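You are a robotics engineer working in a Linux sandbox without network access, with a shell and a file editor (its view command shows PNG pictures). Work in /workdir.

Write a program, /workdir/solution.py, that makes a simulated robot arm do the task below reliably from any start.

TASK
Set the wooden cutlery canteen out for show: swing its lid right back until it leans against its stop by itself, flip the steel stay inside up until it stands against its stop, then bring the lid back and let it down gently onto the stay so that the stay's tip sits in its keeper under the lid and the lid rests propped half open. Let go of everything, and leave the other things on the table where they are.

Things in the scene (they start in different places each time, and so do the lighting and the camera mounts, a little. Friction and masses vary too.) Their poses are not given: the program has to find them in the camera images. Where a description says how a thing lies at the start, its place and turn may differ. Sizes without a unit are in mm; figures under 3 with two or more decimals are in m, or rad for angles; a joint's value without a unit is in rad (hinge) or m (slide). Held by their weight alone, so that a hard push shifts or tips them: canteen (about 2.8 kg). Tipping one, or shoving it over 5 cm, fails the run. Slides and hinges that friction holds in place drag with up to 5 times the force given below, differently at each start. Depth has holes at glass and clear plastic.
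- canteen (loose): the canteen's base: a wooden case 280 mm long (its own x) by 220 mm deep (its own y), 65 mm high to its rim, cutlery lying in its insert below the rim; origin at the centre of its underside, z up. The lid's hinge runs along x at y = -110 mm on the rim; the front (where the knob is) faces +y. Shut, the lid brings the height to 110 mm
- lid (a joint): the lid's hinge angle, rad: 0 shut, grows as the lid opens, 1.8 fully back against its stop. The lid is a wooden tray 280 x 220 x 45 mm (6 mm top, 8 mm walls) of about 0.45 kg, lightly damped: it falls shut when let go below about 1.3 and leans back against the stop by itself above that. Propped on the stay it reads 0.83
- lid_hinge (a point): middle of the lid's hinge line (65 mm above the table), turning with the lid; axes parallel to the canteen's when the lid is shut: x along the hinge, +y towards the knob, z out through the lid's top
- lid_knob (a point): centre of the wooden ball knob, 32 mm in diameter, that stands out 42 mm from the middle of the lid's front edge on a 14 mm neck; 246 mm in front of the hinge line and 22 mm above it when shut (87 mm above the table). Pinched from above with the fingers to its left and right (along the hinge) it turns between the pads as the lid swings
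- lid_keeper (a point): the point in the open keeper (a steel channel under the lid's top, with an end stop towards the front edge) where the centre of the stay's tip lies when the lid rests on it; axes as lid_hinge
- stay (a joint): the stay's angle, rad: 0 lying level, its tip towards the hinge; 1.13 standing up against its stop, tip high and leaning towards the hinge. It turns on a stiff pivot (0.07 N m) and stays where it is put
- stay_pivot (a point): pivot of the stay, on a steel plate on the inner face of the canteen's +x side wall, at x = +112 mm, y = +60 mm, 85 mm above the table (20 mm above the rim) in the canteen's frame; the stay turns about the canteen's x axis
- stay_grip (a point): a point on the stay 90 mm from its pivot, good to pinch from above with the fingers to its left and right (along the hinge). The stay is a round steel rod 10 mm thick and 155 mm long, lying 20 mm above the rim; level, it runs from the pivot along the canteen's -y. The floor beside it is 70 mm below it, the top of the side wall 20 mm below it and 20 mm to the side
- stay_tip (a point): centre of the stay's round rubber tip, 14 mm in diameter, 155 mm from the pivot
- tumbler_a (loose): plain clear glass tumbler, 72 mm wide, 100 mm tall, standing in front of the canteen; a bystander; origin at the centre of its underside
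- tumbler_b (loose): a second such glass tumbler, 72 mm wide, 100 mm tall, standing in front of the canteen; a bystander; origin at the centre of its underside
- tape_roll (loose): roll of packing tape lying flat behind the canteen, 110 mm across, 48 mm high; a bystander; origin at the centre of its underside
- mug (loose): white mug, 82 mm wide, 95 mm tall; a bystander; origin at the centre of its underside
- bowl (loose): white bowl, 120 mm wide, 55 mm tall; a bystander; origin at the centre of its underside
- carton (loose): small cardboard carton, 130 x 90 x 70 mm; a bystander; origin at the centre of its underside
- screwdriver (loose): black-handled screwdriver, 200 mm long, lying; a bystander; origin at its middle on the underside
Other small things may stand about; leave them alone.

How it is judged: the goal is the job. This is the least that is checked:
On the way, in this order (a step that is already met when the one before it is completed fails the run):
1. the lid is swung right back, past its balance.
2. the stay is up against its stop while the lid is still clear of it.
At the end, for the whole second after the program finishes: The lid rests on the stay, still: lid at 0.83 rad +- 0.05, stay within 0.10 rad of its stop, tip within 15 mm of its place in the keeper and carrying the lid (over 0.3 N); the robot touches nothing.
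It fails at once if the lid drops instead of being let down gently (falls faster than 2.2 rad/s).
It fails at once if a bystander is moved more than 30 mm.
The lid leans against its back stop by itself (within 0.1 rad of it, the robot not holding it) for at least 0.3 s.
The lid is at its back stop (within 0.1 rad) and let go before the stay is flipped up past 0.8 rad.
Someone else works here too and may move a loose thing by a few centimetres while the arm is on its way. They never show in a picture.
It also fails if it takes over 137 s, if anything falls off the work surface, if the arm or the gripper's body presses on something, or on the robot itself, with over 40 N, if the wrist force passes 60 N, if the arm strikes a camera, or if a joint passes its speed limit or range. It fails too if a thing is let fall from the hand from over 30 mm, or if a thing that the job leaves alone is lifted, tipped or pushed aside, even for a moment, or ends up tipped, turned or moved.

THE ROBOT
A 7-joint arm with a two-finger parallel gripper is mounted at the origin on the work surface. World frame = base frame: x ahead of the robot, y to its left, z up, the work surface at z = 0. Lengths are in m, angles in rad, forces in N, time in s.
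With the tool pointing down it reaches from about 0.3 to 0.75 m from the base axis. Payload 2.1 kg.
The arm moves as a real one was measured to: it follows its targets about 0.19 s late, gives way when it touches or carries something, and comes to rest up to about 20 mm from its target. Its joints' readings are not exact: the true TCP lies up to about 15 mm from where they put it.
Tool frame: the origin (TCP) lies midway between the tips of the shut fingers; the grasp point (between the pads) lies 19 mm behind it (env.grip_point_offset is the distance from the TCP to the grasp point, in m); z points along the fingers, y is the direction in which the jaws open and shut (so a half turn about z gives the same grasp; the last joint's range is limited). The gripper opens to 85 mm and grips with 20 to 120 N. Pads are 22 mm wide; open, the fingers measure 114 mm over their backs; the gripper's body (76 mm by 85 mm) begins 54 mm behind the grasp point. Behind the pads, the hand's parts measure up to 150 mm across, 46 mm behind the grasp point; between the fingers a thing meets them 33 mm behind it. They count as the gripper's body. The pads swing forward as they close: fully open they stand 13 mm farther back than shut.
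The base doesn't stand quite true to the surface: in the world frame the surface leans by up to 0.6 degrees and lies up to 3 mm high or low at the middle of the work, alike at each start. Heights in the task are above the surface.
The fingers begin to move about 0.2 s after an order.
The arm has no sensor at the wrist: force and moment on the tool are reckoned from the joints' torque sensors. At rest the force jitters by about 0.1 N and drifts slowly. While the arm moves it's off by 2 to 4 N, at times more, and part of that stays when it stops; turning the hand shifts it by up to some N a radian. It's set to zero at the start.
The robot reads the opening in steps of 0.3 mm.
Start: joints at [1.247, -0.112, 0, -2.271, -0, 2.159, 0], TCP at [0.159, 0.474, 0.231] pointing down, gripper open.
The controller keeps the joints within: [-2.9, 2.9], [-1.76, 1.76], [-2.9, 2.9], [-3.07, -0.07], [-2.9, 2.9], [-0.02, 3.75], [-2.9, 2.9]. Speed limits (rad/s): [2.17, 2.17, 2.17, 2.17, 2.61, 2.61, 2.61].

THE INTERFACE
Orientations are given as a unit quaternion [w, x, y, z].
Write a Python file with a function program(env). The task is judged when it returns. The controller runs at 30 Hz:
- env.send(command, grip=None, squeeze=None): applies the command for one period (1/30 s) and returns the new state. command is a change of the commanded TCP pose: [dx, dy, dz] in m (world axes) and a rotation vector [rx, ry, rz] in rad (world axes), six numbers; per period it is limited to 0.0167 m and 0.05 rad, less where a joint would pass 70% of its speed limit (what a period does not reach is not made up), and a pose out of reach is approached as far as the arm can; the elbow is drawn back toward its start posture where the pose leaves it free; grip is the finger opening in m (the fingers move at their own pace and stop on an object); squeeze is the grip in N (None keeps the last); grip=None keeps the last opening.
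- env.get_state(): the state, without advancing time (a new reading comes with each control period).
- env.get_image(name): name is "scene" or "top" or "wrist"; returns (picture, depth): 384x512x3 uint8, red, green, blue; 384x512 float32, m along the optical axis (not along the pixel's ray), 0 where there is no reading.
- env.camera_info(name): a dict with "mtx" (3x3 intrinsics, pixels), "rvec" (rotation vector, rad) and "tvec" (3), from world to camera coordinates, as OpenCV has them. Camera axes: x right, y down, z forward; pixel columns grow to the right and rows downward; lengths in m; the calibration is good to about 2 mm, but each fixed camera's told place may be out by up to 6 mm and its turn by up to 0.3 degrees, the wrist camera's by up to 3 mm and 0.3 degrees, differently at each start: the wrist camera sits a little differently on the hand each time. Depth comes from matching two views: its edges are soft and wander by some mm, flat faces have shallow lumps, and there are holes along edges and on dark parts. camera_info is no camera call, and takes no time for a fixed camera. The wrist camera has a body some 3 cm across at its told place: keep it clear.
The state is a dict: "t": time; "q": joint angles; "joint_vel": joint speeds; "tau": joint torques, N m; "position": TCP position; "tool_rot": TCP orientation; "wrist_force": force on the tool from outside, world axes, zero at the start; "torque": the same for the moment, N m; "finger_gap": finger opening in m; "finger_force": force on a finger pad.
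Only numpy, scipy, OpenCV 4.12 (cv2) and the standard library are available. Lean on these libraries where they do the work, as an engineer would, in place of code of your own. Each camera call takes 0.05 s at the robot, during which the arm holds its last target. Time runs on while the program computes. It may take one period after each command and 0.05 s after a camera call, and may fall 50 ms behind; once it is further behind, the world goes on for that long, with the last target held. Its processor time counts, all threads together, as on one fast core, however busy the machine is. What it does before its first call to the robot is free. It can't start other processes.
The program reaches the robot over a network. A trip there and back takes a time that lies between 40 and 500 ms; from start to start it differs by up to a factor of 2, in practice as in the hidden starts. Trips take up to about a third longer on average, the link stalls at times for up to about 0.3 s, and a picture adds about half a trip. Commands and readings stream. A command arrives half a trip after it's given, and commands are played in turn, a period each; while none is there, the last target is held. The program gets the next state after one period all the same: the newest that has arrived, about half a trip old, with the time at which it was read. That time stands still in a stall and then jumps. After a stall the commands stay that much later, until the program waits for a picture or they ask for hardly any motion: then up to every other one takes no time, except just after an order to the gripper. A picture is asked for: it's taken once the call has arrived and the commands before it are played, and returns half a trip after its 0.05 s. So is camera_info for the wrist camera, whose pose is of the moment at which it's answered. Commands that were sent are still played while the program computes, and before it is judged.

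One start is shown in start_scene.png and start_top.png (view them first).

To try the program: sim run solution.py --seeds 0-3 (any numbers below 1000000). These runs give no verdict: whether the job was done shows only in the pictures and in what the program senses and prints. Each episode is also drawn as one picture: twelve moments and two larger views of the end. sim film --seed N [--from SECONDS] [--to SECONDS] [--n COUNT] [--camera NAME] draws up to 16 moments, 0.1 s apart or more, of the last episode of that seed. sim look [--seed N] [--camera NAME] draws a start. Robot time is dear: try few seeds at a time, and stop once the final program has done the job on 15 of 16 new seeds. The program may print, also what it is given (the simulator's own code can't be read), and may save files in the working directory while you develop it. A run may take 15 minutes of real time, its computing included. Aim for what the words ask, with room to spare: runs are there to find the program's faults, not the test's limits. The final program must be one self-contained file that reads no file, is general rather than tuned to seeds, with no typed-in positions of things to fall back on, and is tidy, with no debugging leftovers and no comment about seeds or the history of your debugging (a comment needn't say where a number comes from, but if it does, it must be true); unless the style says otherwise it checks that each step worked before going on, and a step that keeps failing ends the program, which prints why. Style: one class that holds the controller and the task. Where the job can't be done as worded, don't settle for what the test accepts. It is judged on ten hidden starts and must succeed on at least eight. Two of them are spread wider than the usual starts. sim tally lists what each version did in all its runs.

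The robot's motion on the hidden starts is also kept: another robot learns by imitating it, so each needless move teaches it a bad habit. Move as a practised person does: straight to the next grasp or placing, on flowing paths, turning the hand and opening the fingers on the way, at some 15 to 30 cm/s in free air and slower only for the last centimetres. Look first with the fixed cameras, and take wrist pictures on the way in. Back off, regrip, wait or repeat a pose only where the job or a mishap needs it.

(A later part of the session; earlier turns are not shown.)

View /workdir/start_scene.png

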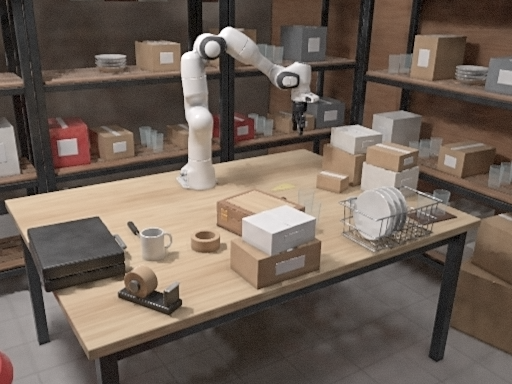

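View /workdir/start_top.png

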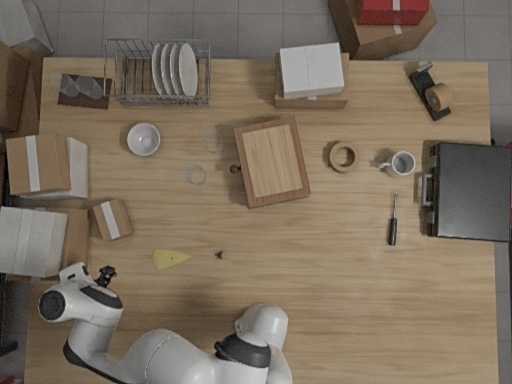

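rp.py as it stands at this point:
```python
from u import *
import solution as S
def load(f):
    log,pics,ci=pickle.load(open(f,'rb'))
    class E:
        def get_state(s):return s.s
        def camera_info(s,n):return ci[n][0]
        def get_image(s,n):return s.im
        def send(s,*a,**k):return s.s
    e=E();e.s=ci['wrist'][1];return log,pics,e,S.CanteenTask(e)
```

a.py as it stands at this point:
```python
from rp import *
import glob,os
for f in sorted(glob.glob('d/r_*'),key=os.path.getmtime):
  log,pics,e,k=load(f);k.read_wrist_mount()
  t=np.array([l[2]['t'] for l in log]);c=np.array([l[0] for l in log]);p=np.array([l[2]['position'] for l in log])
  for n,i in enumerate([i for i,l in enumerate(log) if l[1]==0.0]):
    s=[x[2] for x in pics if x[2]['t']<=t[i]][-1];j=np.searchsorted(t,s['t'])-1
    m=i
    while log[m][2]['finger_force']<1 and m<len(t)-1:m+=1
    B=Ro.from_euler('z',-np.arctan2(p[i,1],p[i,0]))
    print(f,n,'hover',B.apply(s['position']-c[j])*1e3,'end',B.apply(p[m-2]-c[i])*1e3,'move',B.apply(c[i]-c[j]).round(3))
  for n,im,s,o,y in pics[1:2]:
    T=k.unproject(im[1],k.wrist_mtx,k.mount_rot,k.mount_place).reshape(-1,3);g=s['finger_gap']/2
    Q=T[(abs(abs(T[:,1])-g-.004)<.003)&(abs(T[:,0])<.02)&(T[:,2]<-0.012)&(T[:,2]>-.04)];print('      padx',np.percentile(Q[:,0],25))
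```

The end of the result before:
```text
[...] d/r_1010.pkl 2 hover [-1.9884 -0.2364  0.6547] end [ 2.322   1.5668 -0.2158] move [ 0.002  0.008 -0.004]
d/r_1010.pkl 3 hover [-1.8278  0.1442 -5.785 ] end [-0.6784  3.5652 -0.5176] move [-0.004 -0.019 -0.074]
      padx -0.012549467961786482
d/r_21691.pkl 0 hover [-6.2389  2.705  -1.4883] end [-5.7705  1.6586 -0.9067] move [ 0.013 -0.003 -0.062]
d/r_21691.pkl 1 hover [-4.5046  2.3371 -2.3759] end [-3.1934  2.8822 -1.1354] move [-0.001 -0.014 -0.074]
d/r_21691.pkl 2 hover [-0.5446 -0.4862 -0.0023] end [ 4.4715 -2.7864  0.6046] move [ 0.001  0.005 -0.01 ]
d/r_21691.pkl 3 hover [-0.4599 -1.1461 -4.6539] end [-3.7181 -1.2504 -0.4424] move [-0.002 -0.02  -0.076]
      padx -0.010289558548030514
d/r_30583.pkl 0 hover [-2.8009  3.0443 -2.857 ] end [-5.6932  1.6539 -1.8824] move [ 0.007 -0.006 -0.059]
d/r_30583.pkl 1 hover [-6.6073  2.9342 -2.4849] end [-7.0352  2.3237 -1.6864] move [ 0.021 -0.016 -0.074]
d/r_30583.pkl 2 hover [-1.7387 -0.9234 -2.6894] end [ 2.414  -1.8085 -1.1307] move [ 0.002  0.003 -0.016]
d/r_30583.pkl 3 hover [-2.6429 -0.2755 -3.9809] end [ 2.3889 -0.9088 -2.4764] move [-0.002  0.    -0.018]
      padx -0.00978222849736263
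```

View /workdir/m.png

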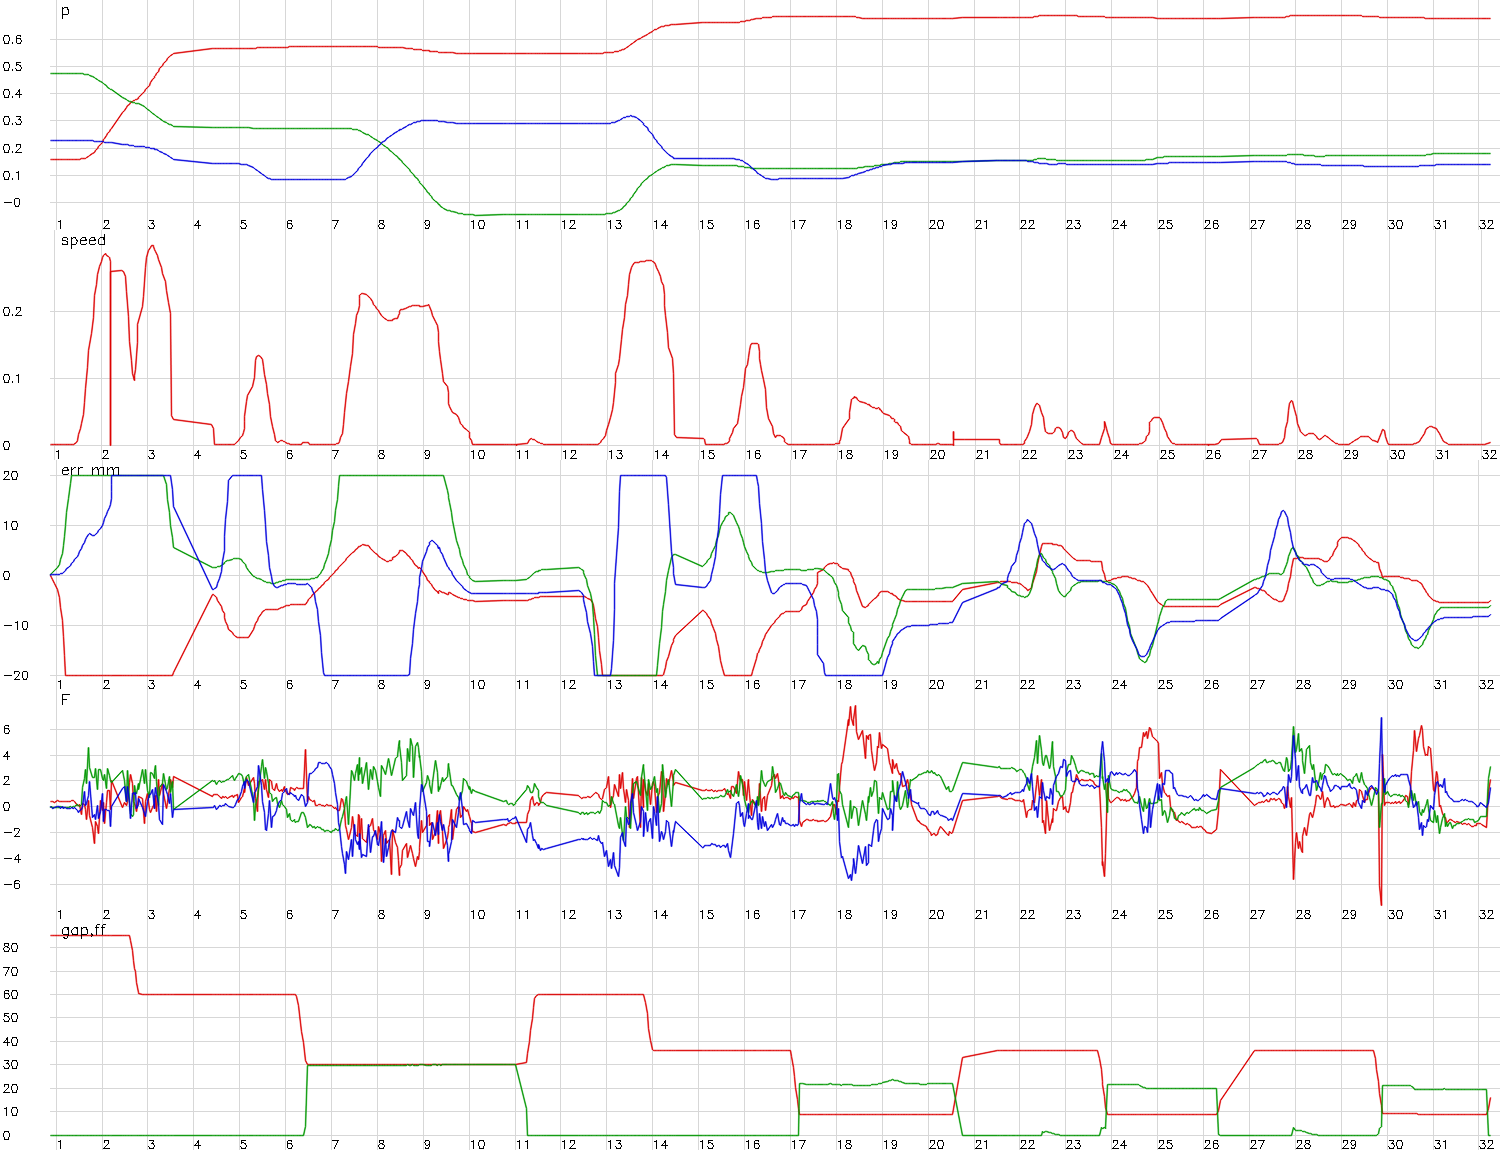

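```bash
cd /workdir; cat > side.py <<'E'
from rp import *
import sys
out=[]
for f in sys.argv[1:]:
  log,pics,e,k=load(f);k.read_wrist_mount();print(f,len(pics))
  row=[];I=np.zeros((768,1024,3),np.uint8);px=lambda p:(int(600+p[1]*2800),int(740-p[2]*2800));cols=iter([(255,255,255),(0,255,255),(255,100,255),(255,200,0),(0,255,0)])
  for i,(n,im,s,o,y) in enumerate(pics):
    if n!='wrist':continue
    k.origin,k.yaw=pics[2][3:5];e.s=s;e.im=im;c=k.wrist_cloud()
    if k.to_canteen(k.position)[0]>.07:
        print(i,s['t'],'tcp',k.to_canteen(k.position),'rot',(k.frame.inv()*k.rotation*S.HAND_DOWN.inv()).as_rotvec(),s['q'])
        P=k.to_canteen(c.reshape(-1,3));P=P[abs(P[:,0]-k.to_canteen(k.position)[0])<.012];col=next(cols)
        for p in P:cv2.circle(I,px(p),0,col)
        for a in(0,1.13):cv2.line(I,px(S.PIVOT),px(k.to_canteen(k.stay_point(a,.155))),(0,0,255))
        cv2.line(I,px(k.to_canteen(k.position)),px(k.to_canteen(k.position-k.rotation.apply([0,0,.05]))),col,2)
        cv2.polylines(I,[np.int32([px(S.HINGE+Ro.from_euler('x',1.8).apply([0,a,b])) for a,b in((0,0),(.008,0),(.008,.039),(.2,.039))])],False,(0,0,255))
        row.append(im[0][...,::-1])
  row+=[row[0]*0]*4
  out.append(np.hstack([np.vstack(row[:2]),np.vstack(row[2:4]),I]))
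cv2.imwrite('m.png',np.vstack(out))
E
python3 side.py d/r_30583.pkl d/r_21691.pkl
python3 -c "
from rp import *
log,pics,e,k=load('d/r_30583.pkl')
for l in log[::6]:
  s=l[2]
  if 16.5<s['t']<22:print(s['t'],s['wrist_force'],s['torque'],s['finger_gap'])"
```

View /workdir/m.png

```text
d/r_30583.pkl 8
4 15.05 tcp [ 0.0924 -0.0018  0.1444] rot [ 0.1667 -0.1783  0.0158] [ 0.078   0.3505  0.1016 -1.9283  0.15    2.4805 -1.4863]
5 21.45 tcp [0.111  0.014  0.1373] rot [-1.0424 -0.1512  0.0882] [ 0.7912  0.9702 -0.3914 -1.1698 -0.6463  1.6386 -0.9324]
6 27.0 tcp [0.1103 0.034  0.1349] rot [-1.0357 -0.1452  0.0848] [ 0.8056  1.0295 -0.4065 -1.0701 -0.602   1.5921 -0.9546]
7 32.7833 tcp [0.1084 0.0478 0.1274] rot [-1.0354 -0.1442  0.0858] [ 0.8128  1.0768 -0.41   -1.003  -0.5803  1.5635 -0.9601]
d/r_21691.pkl 11
4 16.0667 tcp [ 0.1074 -0.001   0.1458] rot [0.172  0.0194 0.0022] [-0.0842  0.2127  0.0762 -2.0632  0.1998  2.2443 -1.7082]
5 22.8417 tcp [0.1085 0.0138 0.1401] rot [-1.0536  0.0023 -0.0266] [ 0.68    0.603  -0.2666 -1.742  -0.7684  1.6963 -0.7602]
6 27.775 tcp [0.1089 0.0283 0.1387] rot [-1.0431  0.0095 -0.0154] [ 0.7475  0.6273 -0.3281 -1.7162 -0.7154  1.7019 -0.7933]
16.65 [ 2.4547  2.0865 -1.3378] [-0.2285  0.2244  0.0366] 0.036015
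16.8417 [ 0.6488  0.946  -1.1202] [-0.231   0.2578 -0.0147] 0.036015
17.025 [ 0.6862  0.7413 -1.4746] [-0.2268  0.2474  0.0017] 0.033614
17.2 [-1.0336  0.5098  0.2696] [-0.2608  0.5995  0.1003] 0.008917999999999999
17.4583 [-1.096   0.3962  0.2486] [-0.2573  0.663   0.1295] 0.008917999999999999
17.6 [-1.123   0.4238  0.2244] [-0.2609  0.6656  0.1246] 0.008917999999999999
17.8 [-1.0694  0.2689  0.2058] [-0.1411  0.6196  0.1253] 0.008917999999999999
18.0333 [ 0.4636  2.4782 -1.0853] [0.2622 0.569  0.0454] 0.008917999999999999
18.2583 [ 6.7429 -1.6341 -5.5854] [ 0.0939 -0.9291  0.0024] 0.008917999999999999
18.375 [ 6.7278  0.0387 -4.0458] [ 0.2158 -0.7734  0.1136] 0.008917999999999999
18.6583 [ 5.4795 -1.0469 -4.5243] [ 0.9844 -0.7023  0.441 ] 0.008917999999999999
18.8333 [ 2.8001  2.0368 -1.3027] [ 1.1093 -0.5766  0.1807] 0.008917999999999999
18.975 [ 4.5037  0.5851 -1.6821] [ 1.2735 -0.4656  0.3497] 0.008917999999999999
19.2333 [ 3.646   2.0242 -1.8129] [ 1.4187 -0.3087  0.144 ] 0.008917999999999999
19.4 [ 2.582  -0.1972  1.8295] [ 1.1454  0.1047 -0.0304] 0.008917999999999999
19.575 [1.4114 0.7532 0.6404] [ 1.1637  0.3363 -0.3753] 0.008917999999999999
19.8333 [-1.3062  2.4614 -0.1244] [ 1.5955  0.5474 -0.7718] 0.008917999999999999
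20.0083 [-1.8189  2.6534 -0.5887] [ 1.6882  0.5226 -0.8127] 0.008917999999999999
20.2 [-2.1209  2.4428 -0.3227] [ 1.7452  0.5652 -0.8359] 0.008917999999999999
20.4417 [-2.2473  1.5789 -1.0331] [ 1.9144  0.5892 -0.8315] 0.008917999999999999
20.525 [-1.9761  1.2262 -1.096 ] [ 1.9682  0.5365 -0.7397] 0.008917999999999999
21.55 [0.875  3.0789 0.8372] [ 1.3884  0.329  -0.1104] 0.036015
21.7917 [0.6186 2.9932 1.1087] [ 1.3868  0.316  -0.1247] 0.036015
```

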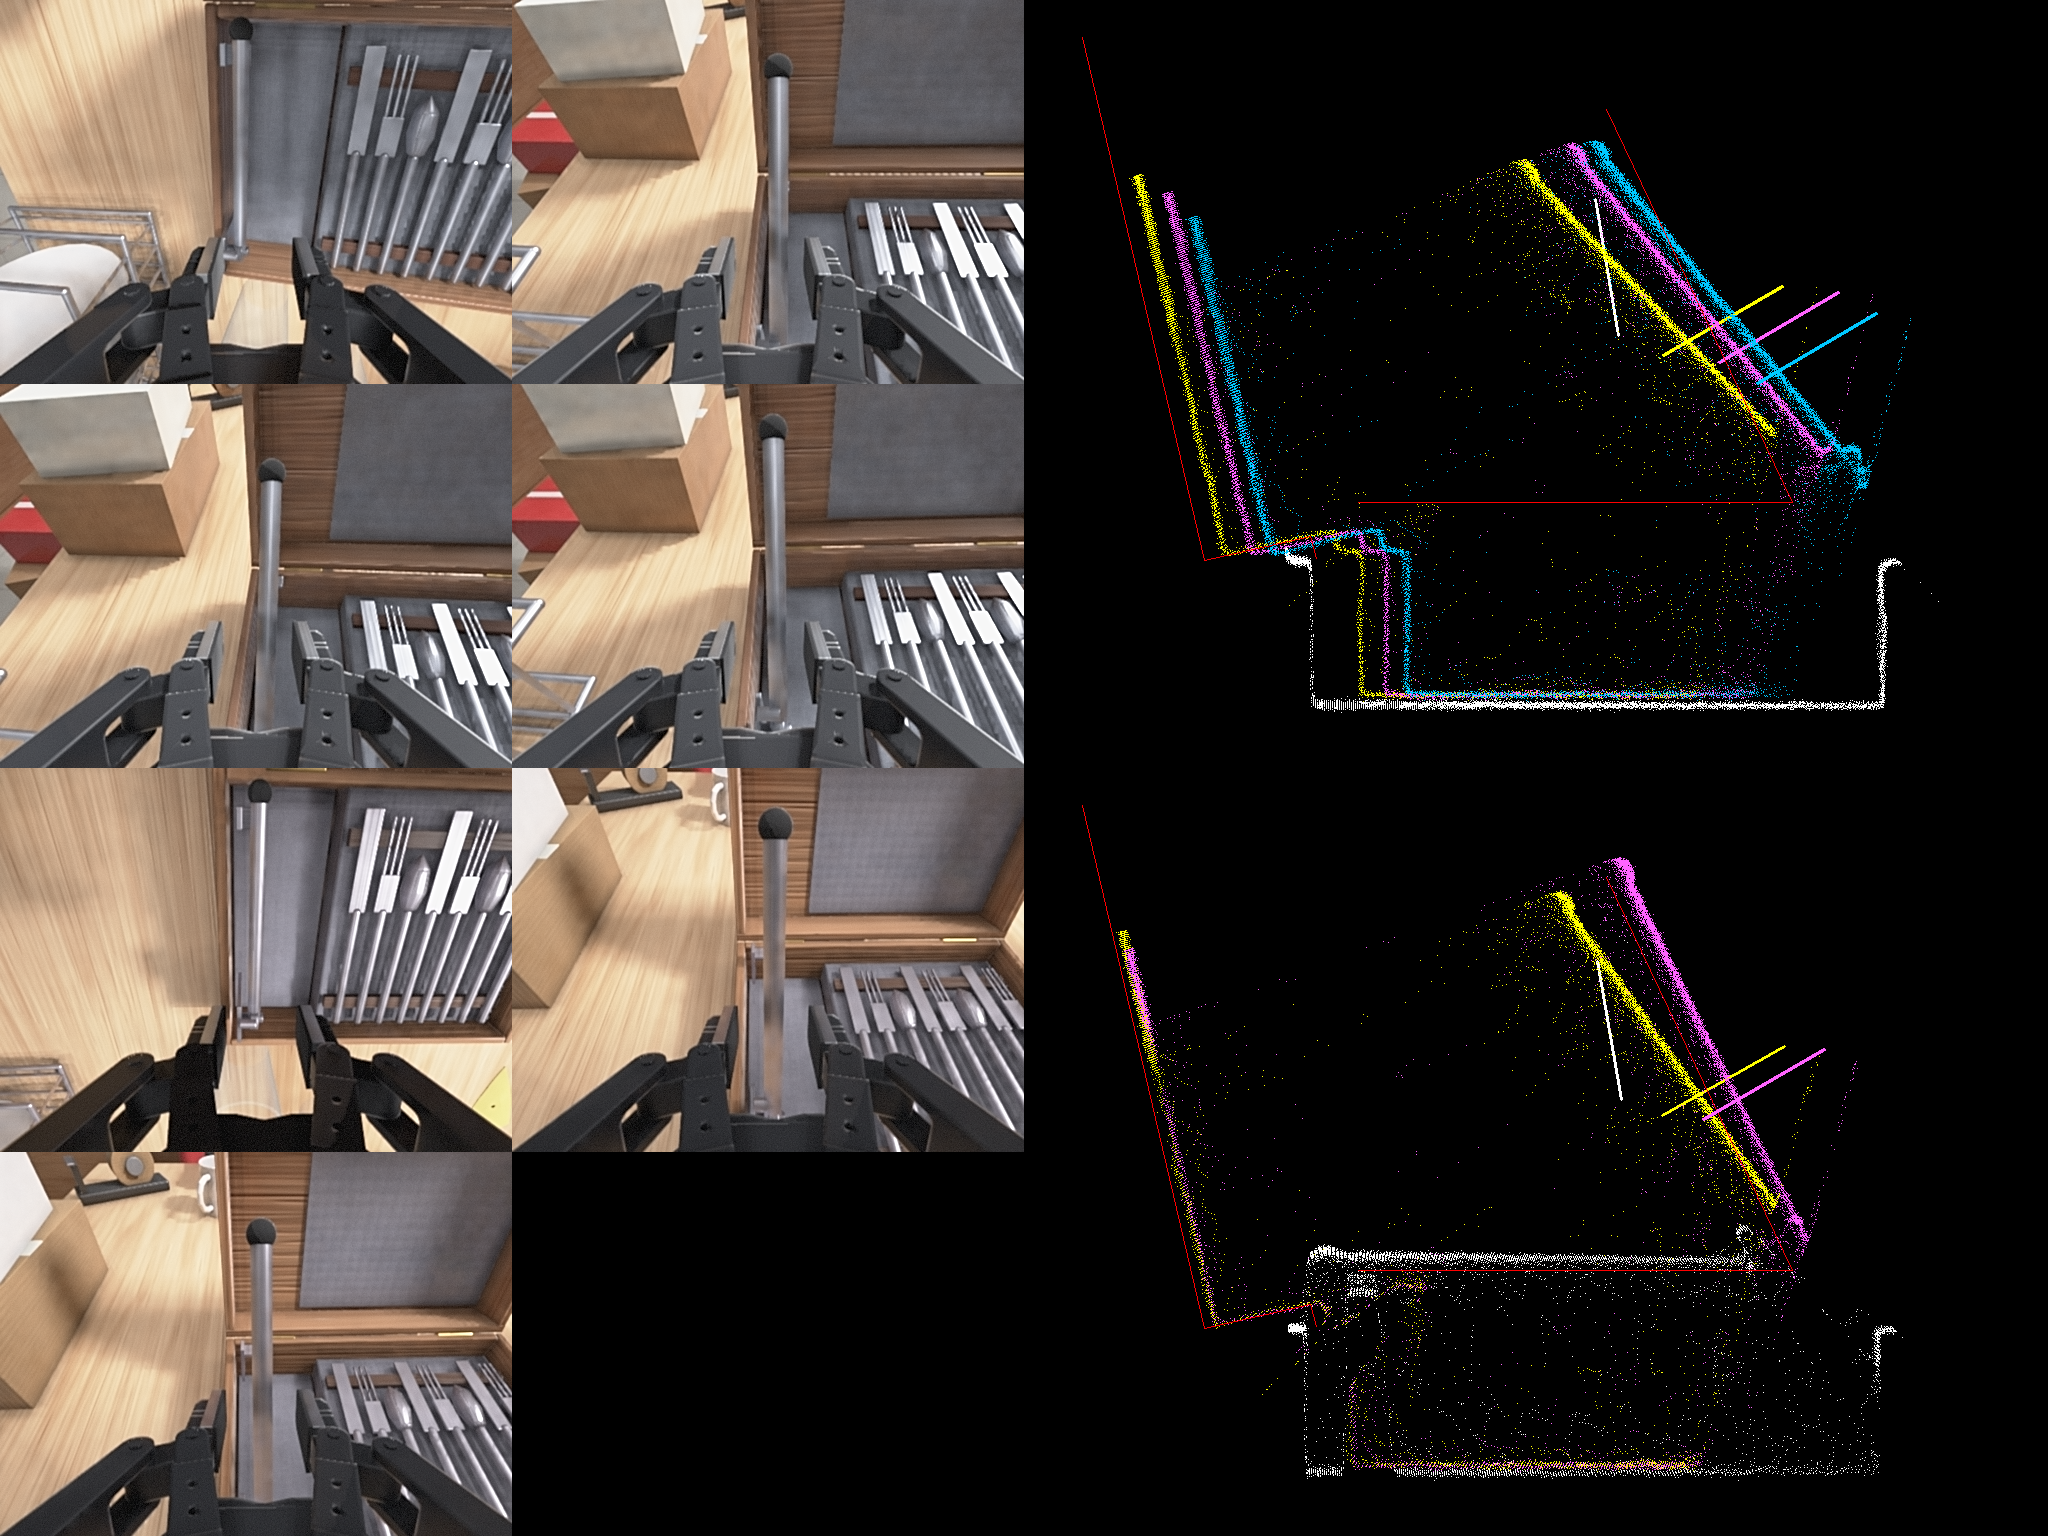

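```bash
cd /workdir; cat > a.py <<'E'
from rp import *
import glob,os
from scipy.optimize import least_squares
for f in sorted(glob.glob('d/r_*'),key=os.path.getmtime):
  log,pics,e,k=load(f);k.read_wrist_mount();print(f)
  for i,(n,im,s,o,y) in enumerate(pics):
    if n!='wrist':continue
    k.origin,k.yaw=pics[2][3:5];k.state=s
    c=k.unproject(im[1],k.wrist_mtx,k.mount_rot,k.mount_place)[::4,::4].reshape(-1,3)@k.rotation.as_matrix().T+k.position
    P=k.to_canteen(c);T=P[(abs(P[:,2])<.03)&(abs(P[:,:2])>S.CASE_SIZE/2+.015).any(1)];p=k.to_canteen(k.position)
    pl=least_squares(lambda a:(T[:,:2]-p[:2])@a[:2]+a[2]-T[:,2],[0,0,0],loss='cauchy',f_scale=.002).x if len(T)>20 else None
    print(' ',i,p.round(3),'tilt %.2f'%-(k.frame.inv()*k.rotation*S.HAND_DOWN.inv()).as_rotvec()[0],len(T),pl,s['tau'].round(1))
E
python3 a.py
```

```text
d/r_14580.pkl
  1 [-0.014  0.151  0.14 ] tilt 0.01 3954 [ 0.023  -0.0047 -0.0002] [ -2.6 -27.1  -0.8  22.3   1.3   3.1  -0.4]
  2 [-0.014  0.151  0.14 ] tilt 0.01 3938 [ 0.0223 -0.0052 -0.0005] [ -2.4 -27.3  -0.6  22.4   1.4   3.2  -0.3]
  3 [-0.001  0.139  0.067] tilt -0.01 1433 [ 0.0222 -0.0035 -0.0006] [ -1.2 -31.1   0.3  18.3  -0.6   2.8  -0.3]
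  4 [-0.004  0.109  0.16 ] tilt -0.02 2278 [ 0.0213 -0.0096 -0.0004] [ -1.3 -32.    0.6  23.7  -0.5   2.1  -0.5]
  5 [-0.009  0.038  0.24 ] tilt -0.03 2185 [ 0.0183 -0.0145 -0.0009] [ -3.4 -30.3  -1.3  26.6  -0.6   3.   -0.6]
  6 [-0.015 -0.066  0.286] tilt -0.03 4083 [ 0.0126 -0.0176 -0.0016] [ -2.3 -29.5  -0.4  27.7   0.1   3.7  -0.1]
  7 [-0.014 -0.185  0.281] tilt -0.00 5881 [ 0.0068 -0.0179 -0.0021] [  0.4 -33.9   1.8  24.6   1.1   2.7  -0.2]
  8 [-0.014 -0.189  0.28 ] tilt -0.01 5919 [ 0.0065 -0.0183 -0.0021] [  0.5 -34.8   2.1  25.2   1.    2.8  -0.2]
  9 [-0.014 -0.193  0.279] tilt -0.01 6005 [ 0.0063 -0.0187 -0.0022] [ -0.4 -34.7   1.3  25.    0.7   2.8  -0.2]
  10 [ 0.109 -0.018  0.135] tilt 0.23 3180 [ 0.0178 -0.0166  0.0007] [ -1.7 -42.   -2.   21.2  -0.2   2.6   0. ]
  11 [ 0.109 -0.019  0.135] tilt 0.23 3157 [ 0.0179 -0.0149  0.0006] [ -1.1 -41.9  -1.5  21.2   0.    2.7   0.1]
  12 [0.112 0.031 0.17 ] tilt 0.64 2601 [ 0.0188 -0.0091  0.0016] [ -1.3 -40.8  -4.3  21.3   0.4   0.1   0.1]
  13 [-0.004 -0.186  0.364] tilt 0.00 6403 [ 0.0074 -0.0183 -0.0016] [ -3.3 -36.8  -2.5  25.2   0.8   2.   -0.5]
  14 [-0.004 -0.186  0.363] tilt 0.00 6384 [ 0.0062 -0.0183 -0.0021] [ -2.9 -36.2  -1.9  24.9   0.7   2.1  -0.2]
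  15 [-0.005 -0.187  0.281] tilt -0.03 5938 [ 0.006  -0.019  -0.0022] [ -2.1 -39.3  -0.4  24.6   0.    3.1  -0.3]
  16 [-0.006 -0.071  0.291] tilt -0.02 4352 [ 0.0116 -0.0177 -0.0016] [  0.5 -31.7   0.2  22.2   0.4   2.9   0.1]
  17 [-0.009  0.042  0.244] tilt -0.01 2456 [ 0.0176 -0.0144 -0.001 ] [ -0.9 -27.1  -2.7  21.7   0.6   3.5   0.2]
  18 [-0.009  0.046  0.241] tilt -0.01 2422 [ 0.0178 -0.0138 -0.001 ] [ -1.1 -27.7  -2.9  22.    0.5   3.5   0.2]
  19 [-0.009  0.047  0.241] tilt -0.01 2423 [ 0.0178 -0.0139 -0.0009] [ -0.2 -27.1  -1.9  21.6   0.5   3.7   0.3]
  20 [-0.001  0.047  0.297] tilt -0.00 4297 [ 0.0173 -0.0154 -0.0006] [ -0.1 -28.7  -1.9  24.8   0.6   1.6   0.1]
d/r_2615.pkl
  1 [-0.021  0.134  0.133] tilt 0.37 3289 [0.0208 0.003  0.0002] [ -1.7 -38.3  -3.   20.8  -0.5   1.5  -0. ]
  2 [-0.019 -0.18   0.276] tilt -0.76 1757 [ 0.0094 -0.0003 -0.0091] [ -3.  -40.7  -1.6  25.7   1.3   1.7  -0.1]
  3 [-0.017 -0.179  0.281] tilt -0.77 1479 [ 0.0092 -0.0003 -0.0098] [ -3.2 -40.   -0.8  24.3   0.6   1.6   0.4]
  4 [ 0.105 -0.035  0.146] tilt 0.19 2760 [ 0.0219 -0.0126 -0.0006] [ -1.5 -44.1  -1.2  22.6   0.2   2.4   0.3]
  5 [0.107 0.022 0.17 ] tilt 0.84 2427 [ 0.0201 -0.0058  0.0041] [ -2.3 -47.8  -8.6  20.7   0.1  -0.7   0.3]
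  6 [0.104 0.026 0.167] tilt 0.83 2399 [ 0.0193 -0.006   0.0036] [ -2.5 -46.   -8.4  19.7   0.   -0.7   0.4]
  7 [-0.008 -0.184  0.359] tilt -0.50 5077 [ 0.0084 -0.014  -0.0073] [ -3.4 -38.3  -2.6  25.    1.4   2.6  -0. ]
  8 [-0.01   0.053  0.243] tilt 0.39 3709 [ 0.0221 -0.0051  0.0003] [  2.  -27.4   1.4  19.3   1.    0.6   0.4]
  9 [-0.014  0.058  0.226] tilt 0.40 3379 [ 0.0229 -0.0042  0.0005] [ -0.9 -33.4  -1.7  22.1   0.7   1.1   0.4]
  10 [-0.014  0.086  0.293] tilt 0.40 4955 [ 0.0243 -0.0037  0.0013] [ -0.5 -33.1  -1.5  22.6   1.1   0.6  -0.2]
d/r_2718.pkl
  1 [-0.016  0.135  0.131] tilt 0.37 3124 [ 0.0214 -0.0042 -0.    ] [ -0.7 -30.2   0.3  22.8  -0.4   3.2  -0.1]
  2 [-0.019 -0.194  0.276] tilt -0.27 4798 [ 0.0013 -0.0196 -0.0042] [  0.6 -46.6   1.3  25.6   1.1   1.9   0. ]
  3 [-0.016 -0.19   0.274] tilt -0.28 4686 [ 0.0004 -0.0206 -0.0043] [ -0.8 -48.3   1.2  26.3   0.7   2.1   0.4]
  4 [ 0.111 -0.025  0.145] tilt -0.03 2619 [ 0.0145 -0.0194 -0.0001] [  0.8 -48.2   1.3  24.5   0.2   3.5   0.3]
  5 [0.109 0.01  0.16 ] tilt 0.87 1437 [ 0.0164 -0.0107  0.0025] [  1.1 -42.9  -4.5  21.5  -0.4   0.3   0.3]
  6 [0.108 0.021 0.161] tilt 0.87 1525 [ 0.0167 -0.0095  0.0024] [  1.1 -43.1  -5.   22.6  -0.7   0.4   0.3]
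  7 [-0.002 -0.169  0.357] tilt -0.32 5039 [ 0.0029 -0.0203 -0.0044] [ -1.4 -49.7  -0.5  24.7   0.8   1.6   0.2]
  8 [-0.005  0.031  0.246] tilt 0.63 4111 [ 0.0172 -0.0114  0.0007] [  1.1 -26.5  -0.7  22.2  -0.4   1.6   0.4]
  9 [-0.008  0.034  0.234] tilt 0.62 3769 [ 0.0177 -0.0107  0.0007] [  1.  -28.7  -0.6  22.9  -0.6   1.7   0.4]
  10 [-0.005  0.075  0.292] tilt 0.65 4949 [ 0.0194 -0.0116  0.0015] [  1.1 -28.2  -0.3  24.6   0.8   1.1  -0.4]
d/r_18175.pkl
  1 [-0.005  0.134  0.13 ] tilt 0.37 3491 [0.0229 0.0026 0.0007] [ -0.5 -40.2  -1.6  20.7  -0.4   1.7  -0.1]
  2 [-0.017 -0.187  0.277] tilt -0.59 3263 [ 0.0066 -0.0156 -0.0052] [ -0.5 -29.5   1.3  23.9   2.5   1.1  -0.3]
  3 [-0.014 -0.186  0.276] tilt -0.59 3215 [ 0.0063 -0.0163 -0.0052] [ -0.5 -31.6   1.2  24.2   2.4   1.1  -0.4]
  4 [ 0.105 -0.028  0.146] tilt -0.02 3944 [ 0.0197 -0.01   -0.0005] [  1.6 -43.5   1.3  24.5  -0.2   3.3   0.1]
  5 [0.107 0.006 0.162] tilt 0.89 2695 [ 0.025  -0.0062  0.0018] [  0.6 -48.2  -6.3  21.5  -0.    0.3  -0.3]
  6 [0.105 0.024 0.16 ] tilt 0.88 2844 [ 0.0247 -0.0056  0.0023] [  1.5 -48.9  -6.5  22.1  -0.4   0.1   0. ]
  7 [-0.009 -0.17   0.357] tilt -0.58 3876 [ 0.0072 -0.0166 -0.0047] [ -0.3 -29.8   2.   23.8   2.8   1.3  -0.4]
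  8 [-0.013  0.038  0.243] tilt 0.35 4011 [ 0.024  -0.0046  0.0002] [  1.  -28.7   0.3  21.4  -0.1   1.2   0.2]
  9 [-0.015  0.036  0.23 ] tilt 0.36 3692 [ 0.0243 -0.0034  0.0002] [  0.7 -33.3  -0.1  22.8   0.2   1.5   0.2]
  10 [-0.01   0.063  0.299] tilt 0.37 5598 [ 0.0256 -0.0032  0.0012] [  0.3 -36.4  -0.7  25.2   0.8   1.3  -0. ]
d/r_1010.pkl
  1 [-0.014  0.139  0.132] tilt 0.37 3462 [0.0223 0.002  0.0004] [ -0.9 -34.   -0.8  21.2  -0.2   2.3   0. ]
  2 [-0.018 -0.185  0.274] tilt -0.60 3204 [ 0.0033 -0.0139 -0.0088] [ -0.4 -34.3   0.3  23.1   2.2   0.    0.3]
  3 [-0.014 -0.183  0.277] tilt -0.61 3086 [ 0.0028 -0.0162 -0.0087] [ -0.2 -35.1   1.3  23.    2.7   0.3   0.7]
  4 [0.107 0.001 0.145] tilt -0.17 3974 [ 0.0178 -0.013  -0.0028] [  0.4 -40.8   1.8  23.7   0.7   3.7   0.4]
  5 [0.107 0.015 0.14 ] tilt 1.06 2624 [ 0.0232 -0.0046  0.0045] [ -0.7 -45.6  -8.5  19.    0.   -1.3  -0.1]
  6 [0.11  0.031 0.136] tilt 1.04 2685 [ 0.0219 -0.0049  0.0045] [  0.  -46.4  -9.4  20.   -1.1  -1.5  -0.1]
  7 [-0.008 -0.168  0.343] tilt -0.59 3865 [ 0.0027 -0.016  -0.0087] [  0.1 -33.3   0.9  23.5   3.9   0.4   0.3]
  8 [-0.004  0.033  0.242] tilt 0.35 3792 [ 0.0213 -0.0071  0.0002] [  1.5 -23.9  -0.4  21.    0.4   0.6   0.4]
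  9 [-0.007  0.039  0.23 ] tilt 0.35 3395 [ 0.0219 -0.0062  0.0002] [ -0.4 -27.7  -2.   21.7  -0.3   0.2   0.4]
  10 [-0.002  0.062  0.299] tilt 0.37 5297 [ 0.0235 -0.0069  0.0012] [  0.8 -30.   -0.8  24.8   1.1   0.8   0.3]
d/r_21691.pkl
  1 [-0.013  0.13   0.13 ] tilt 0.37 3026 [0.0249 0.0054 0.0001] [ -1.  -32.4  -0.   22.6  -1.1   2.7  -0.4]
  2 [-0.019 -0.189  0.276] tilt -0.59 3404 [ 0.0075 -0.015  -0.0075] [  0.5 -27.4   2.1  23.8   2.9   1.3  -0.5]
  3 [-0.017 -0.187  0.275] tilt -0.59 3329 [ 0.0076 -0.0151 -0.0073] [ -0.  -29.4   1.8  23.7   2.8   1.2  -0.5]
  4 [ 0.107 -0.001  0.146] tilt -0.17 4453 [ 0.0218 -0.0091 -0.0012] [ -1.3 -37.2  -0.7  22.8  -0.4   3.3   0.5]
  5 [0.108 0.014 0.14 ] tilt 1.05 2881 [ 0.0224 -0.0015  0.0016] [  0.5 -45.2  -6.7  21.7  -1.4   0.   -0.3]
  6 [0.109 0.028 0.139] tilt 1.04 2997 [ 0.0213 -0.002   0.0013] [  2.3 -44.   -5.9  21.2  -1.    0.2  -0.2]
  7 [-0.008 -0.168  0.349] tilt -0.58 4194 [ 0.0094 -0.0164 -0.0072] [ -0.6 -25.2   1.7  24.2   3.    1.4  -0.4]
  8 [-0.01   0.034  0.246] tilt 0.35 4200 [ 0.0237 -0.0046 -0.0001] [  1.6 -20.4  -1.7  22.3  -0.4   1.6   0.2]
  9 [-0.011  0.037  0.236] tilt 0.34 3774 [ 0.0251 -0.0036  0.0001] [  1.1 -23.4  -1.6  24.   -1.    2.2  -0.2]
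  10 [-0.007  0.061  0.304] tilt 0.36 5892 [ 0.0254 -0.0031  0.0006] [  1.1 -26.5  -1.5  26.4  -0.2   2.2   0.1]
d/r_30583.pkl
  1 [-0.009  0.133  0.126] tilt 0.37 3170 [0.0272 0.0014 0.0002] [ -2.  -46.4  -3.4  22.9  -0.8   1.3  -0.3]
  2 [-0.013 -0.19   0.273] tilt -0.59 3325 [ 0.0091 -0.0139 -0.0082] [ -1.3 -34.9  -0.   25.3   2.    1.3  -0.4]
  3 [-0.012 -0.187  0.274] tilt -0.60 3211 [ 0.0091 -0.0147 -0.0082] [ -1.3 -35.9   0.3  25.4   1.7   1.3   0. ]
  4 [ 0.092 -0.002  0.144] tilt -0.17 3533 [ 0.0231 -0.0056 -0.0014] [ -0.1 -43.5   0.2  24.4  -0.4   3.6   0.3]
  5 [0.111 0.014 0.137] tilt 1.04 2336 [ 0.0258 -0.0066  0.0023] [ -1.2 -51.1 -10.8  20.6  -0.5  -0.2  -0.3]
  6 [0.11  0.034 0.135] tilt 1.04 2235 [ 0.0263 -0.006   0.0022] [ -1.3 -52.5 -11.1  20.9  -1.   -0.2  -0.3]
  7 [0.108 0.048 0.127] tilt 1.04 2231 [ 0.027  -0.0056  0.0026] [ -0.5 -53.  -10.5  21.2  -1.1   0.   -0.3]
```

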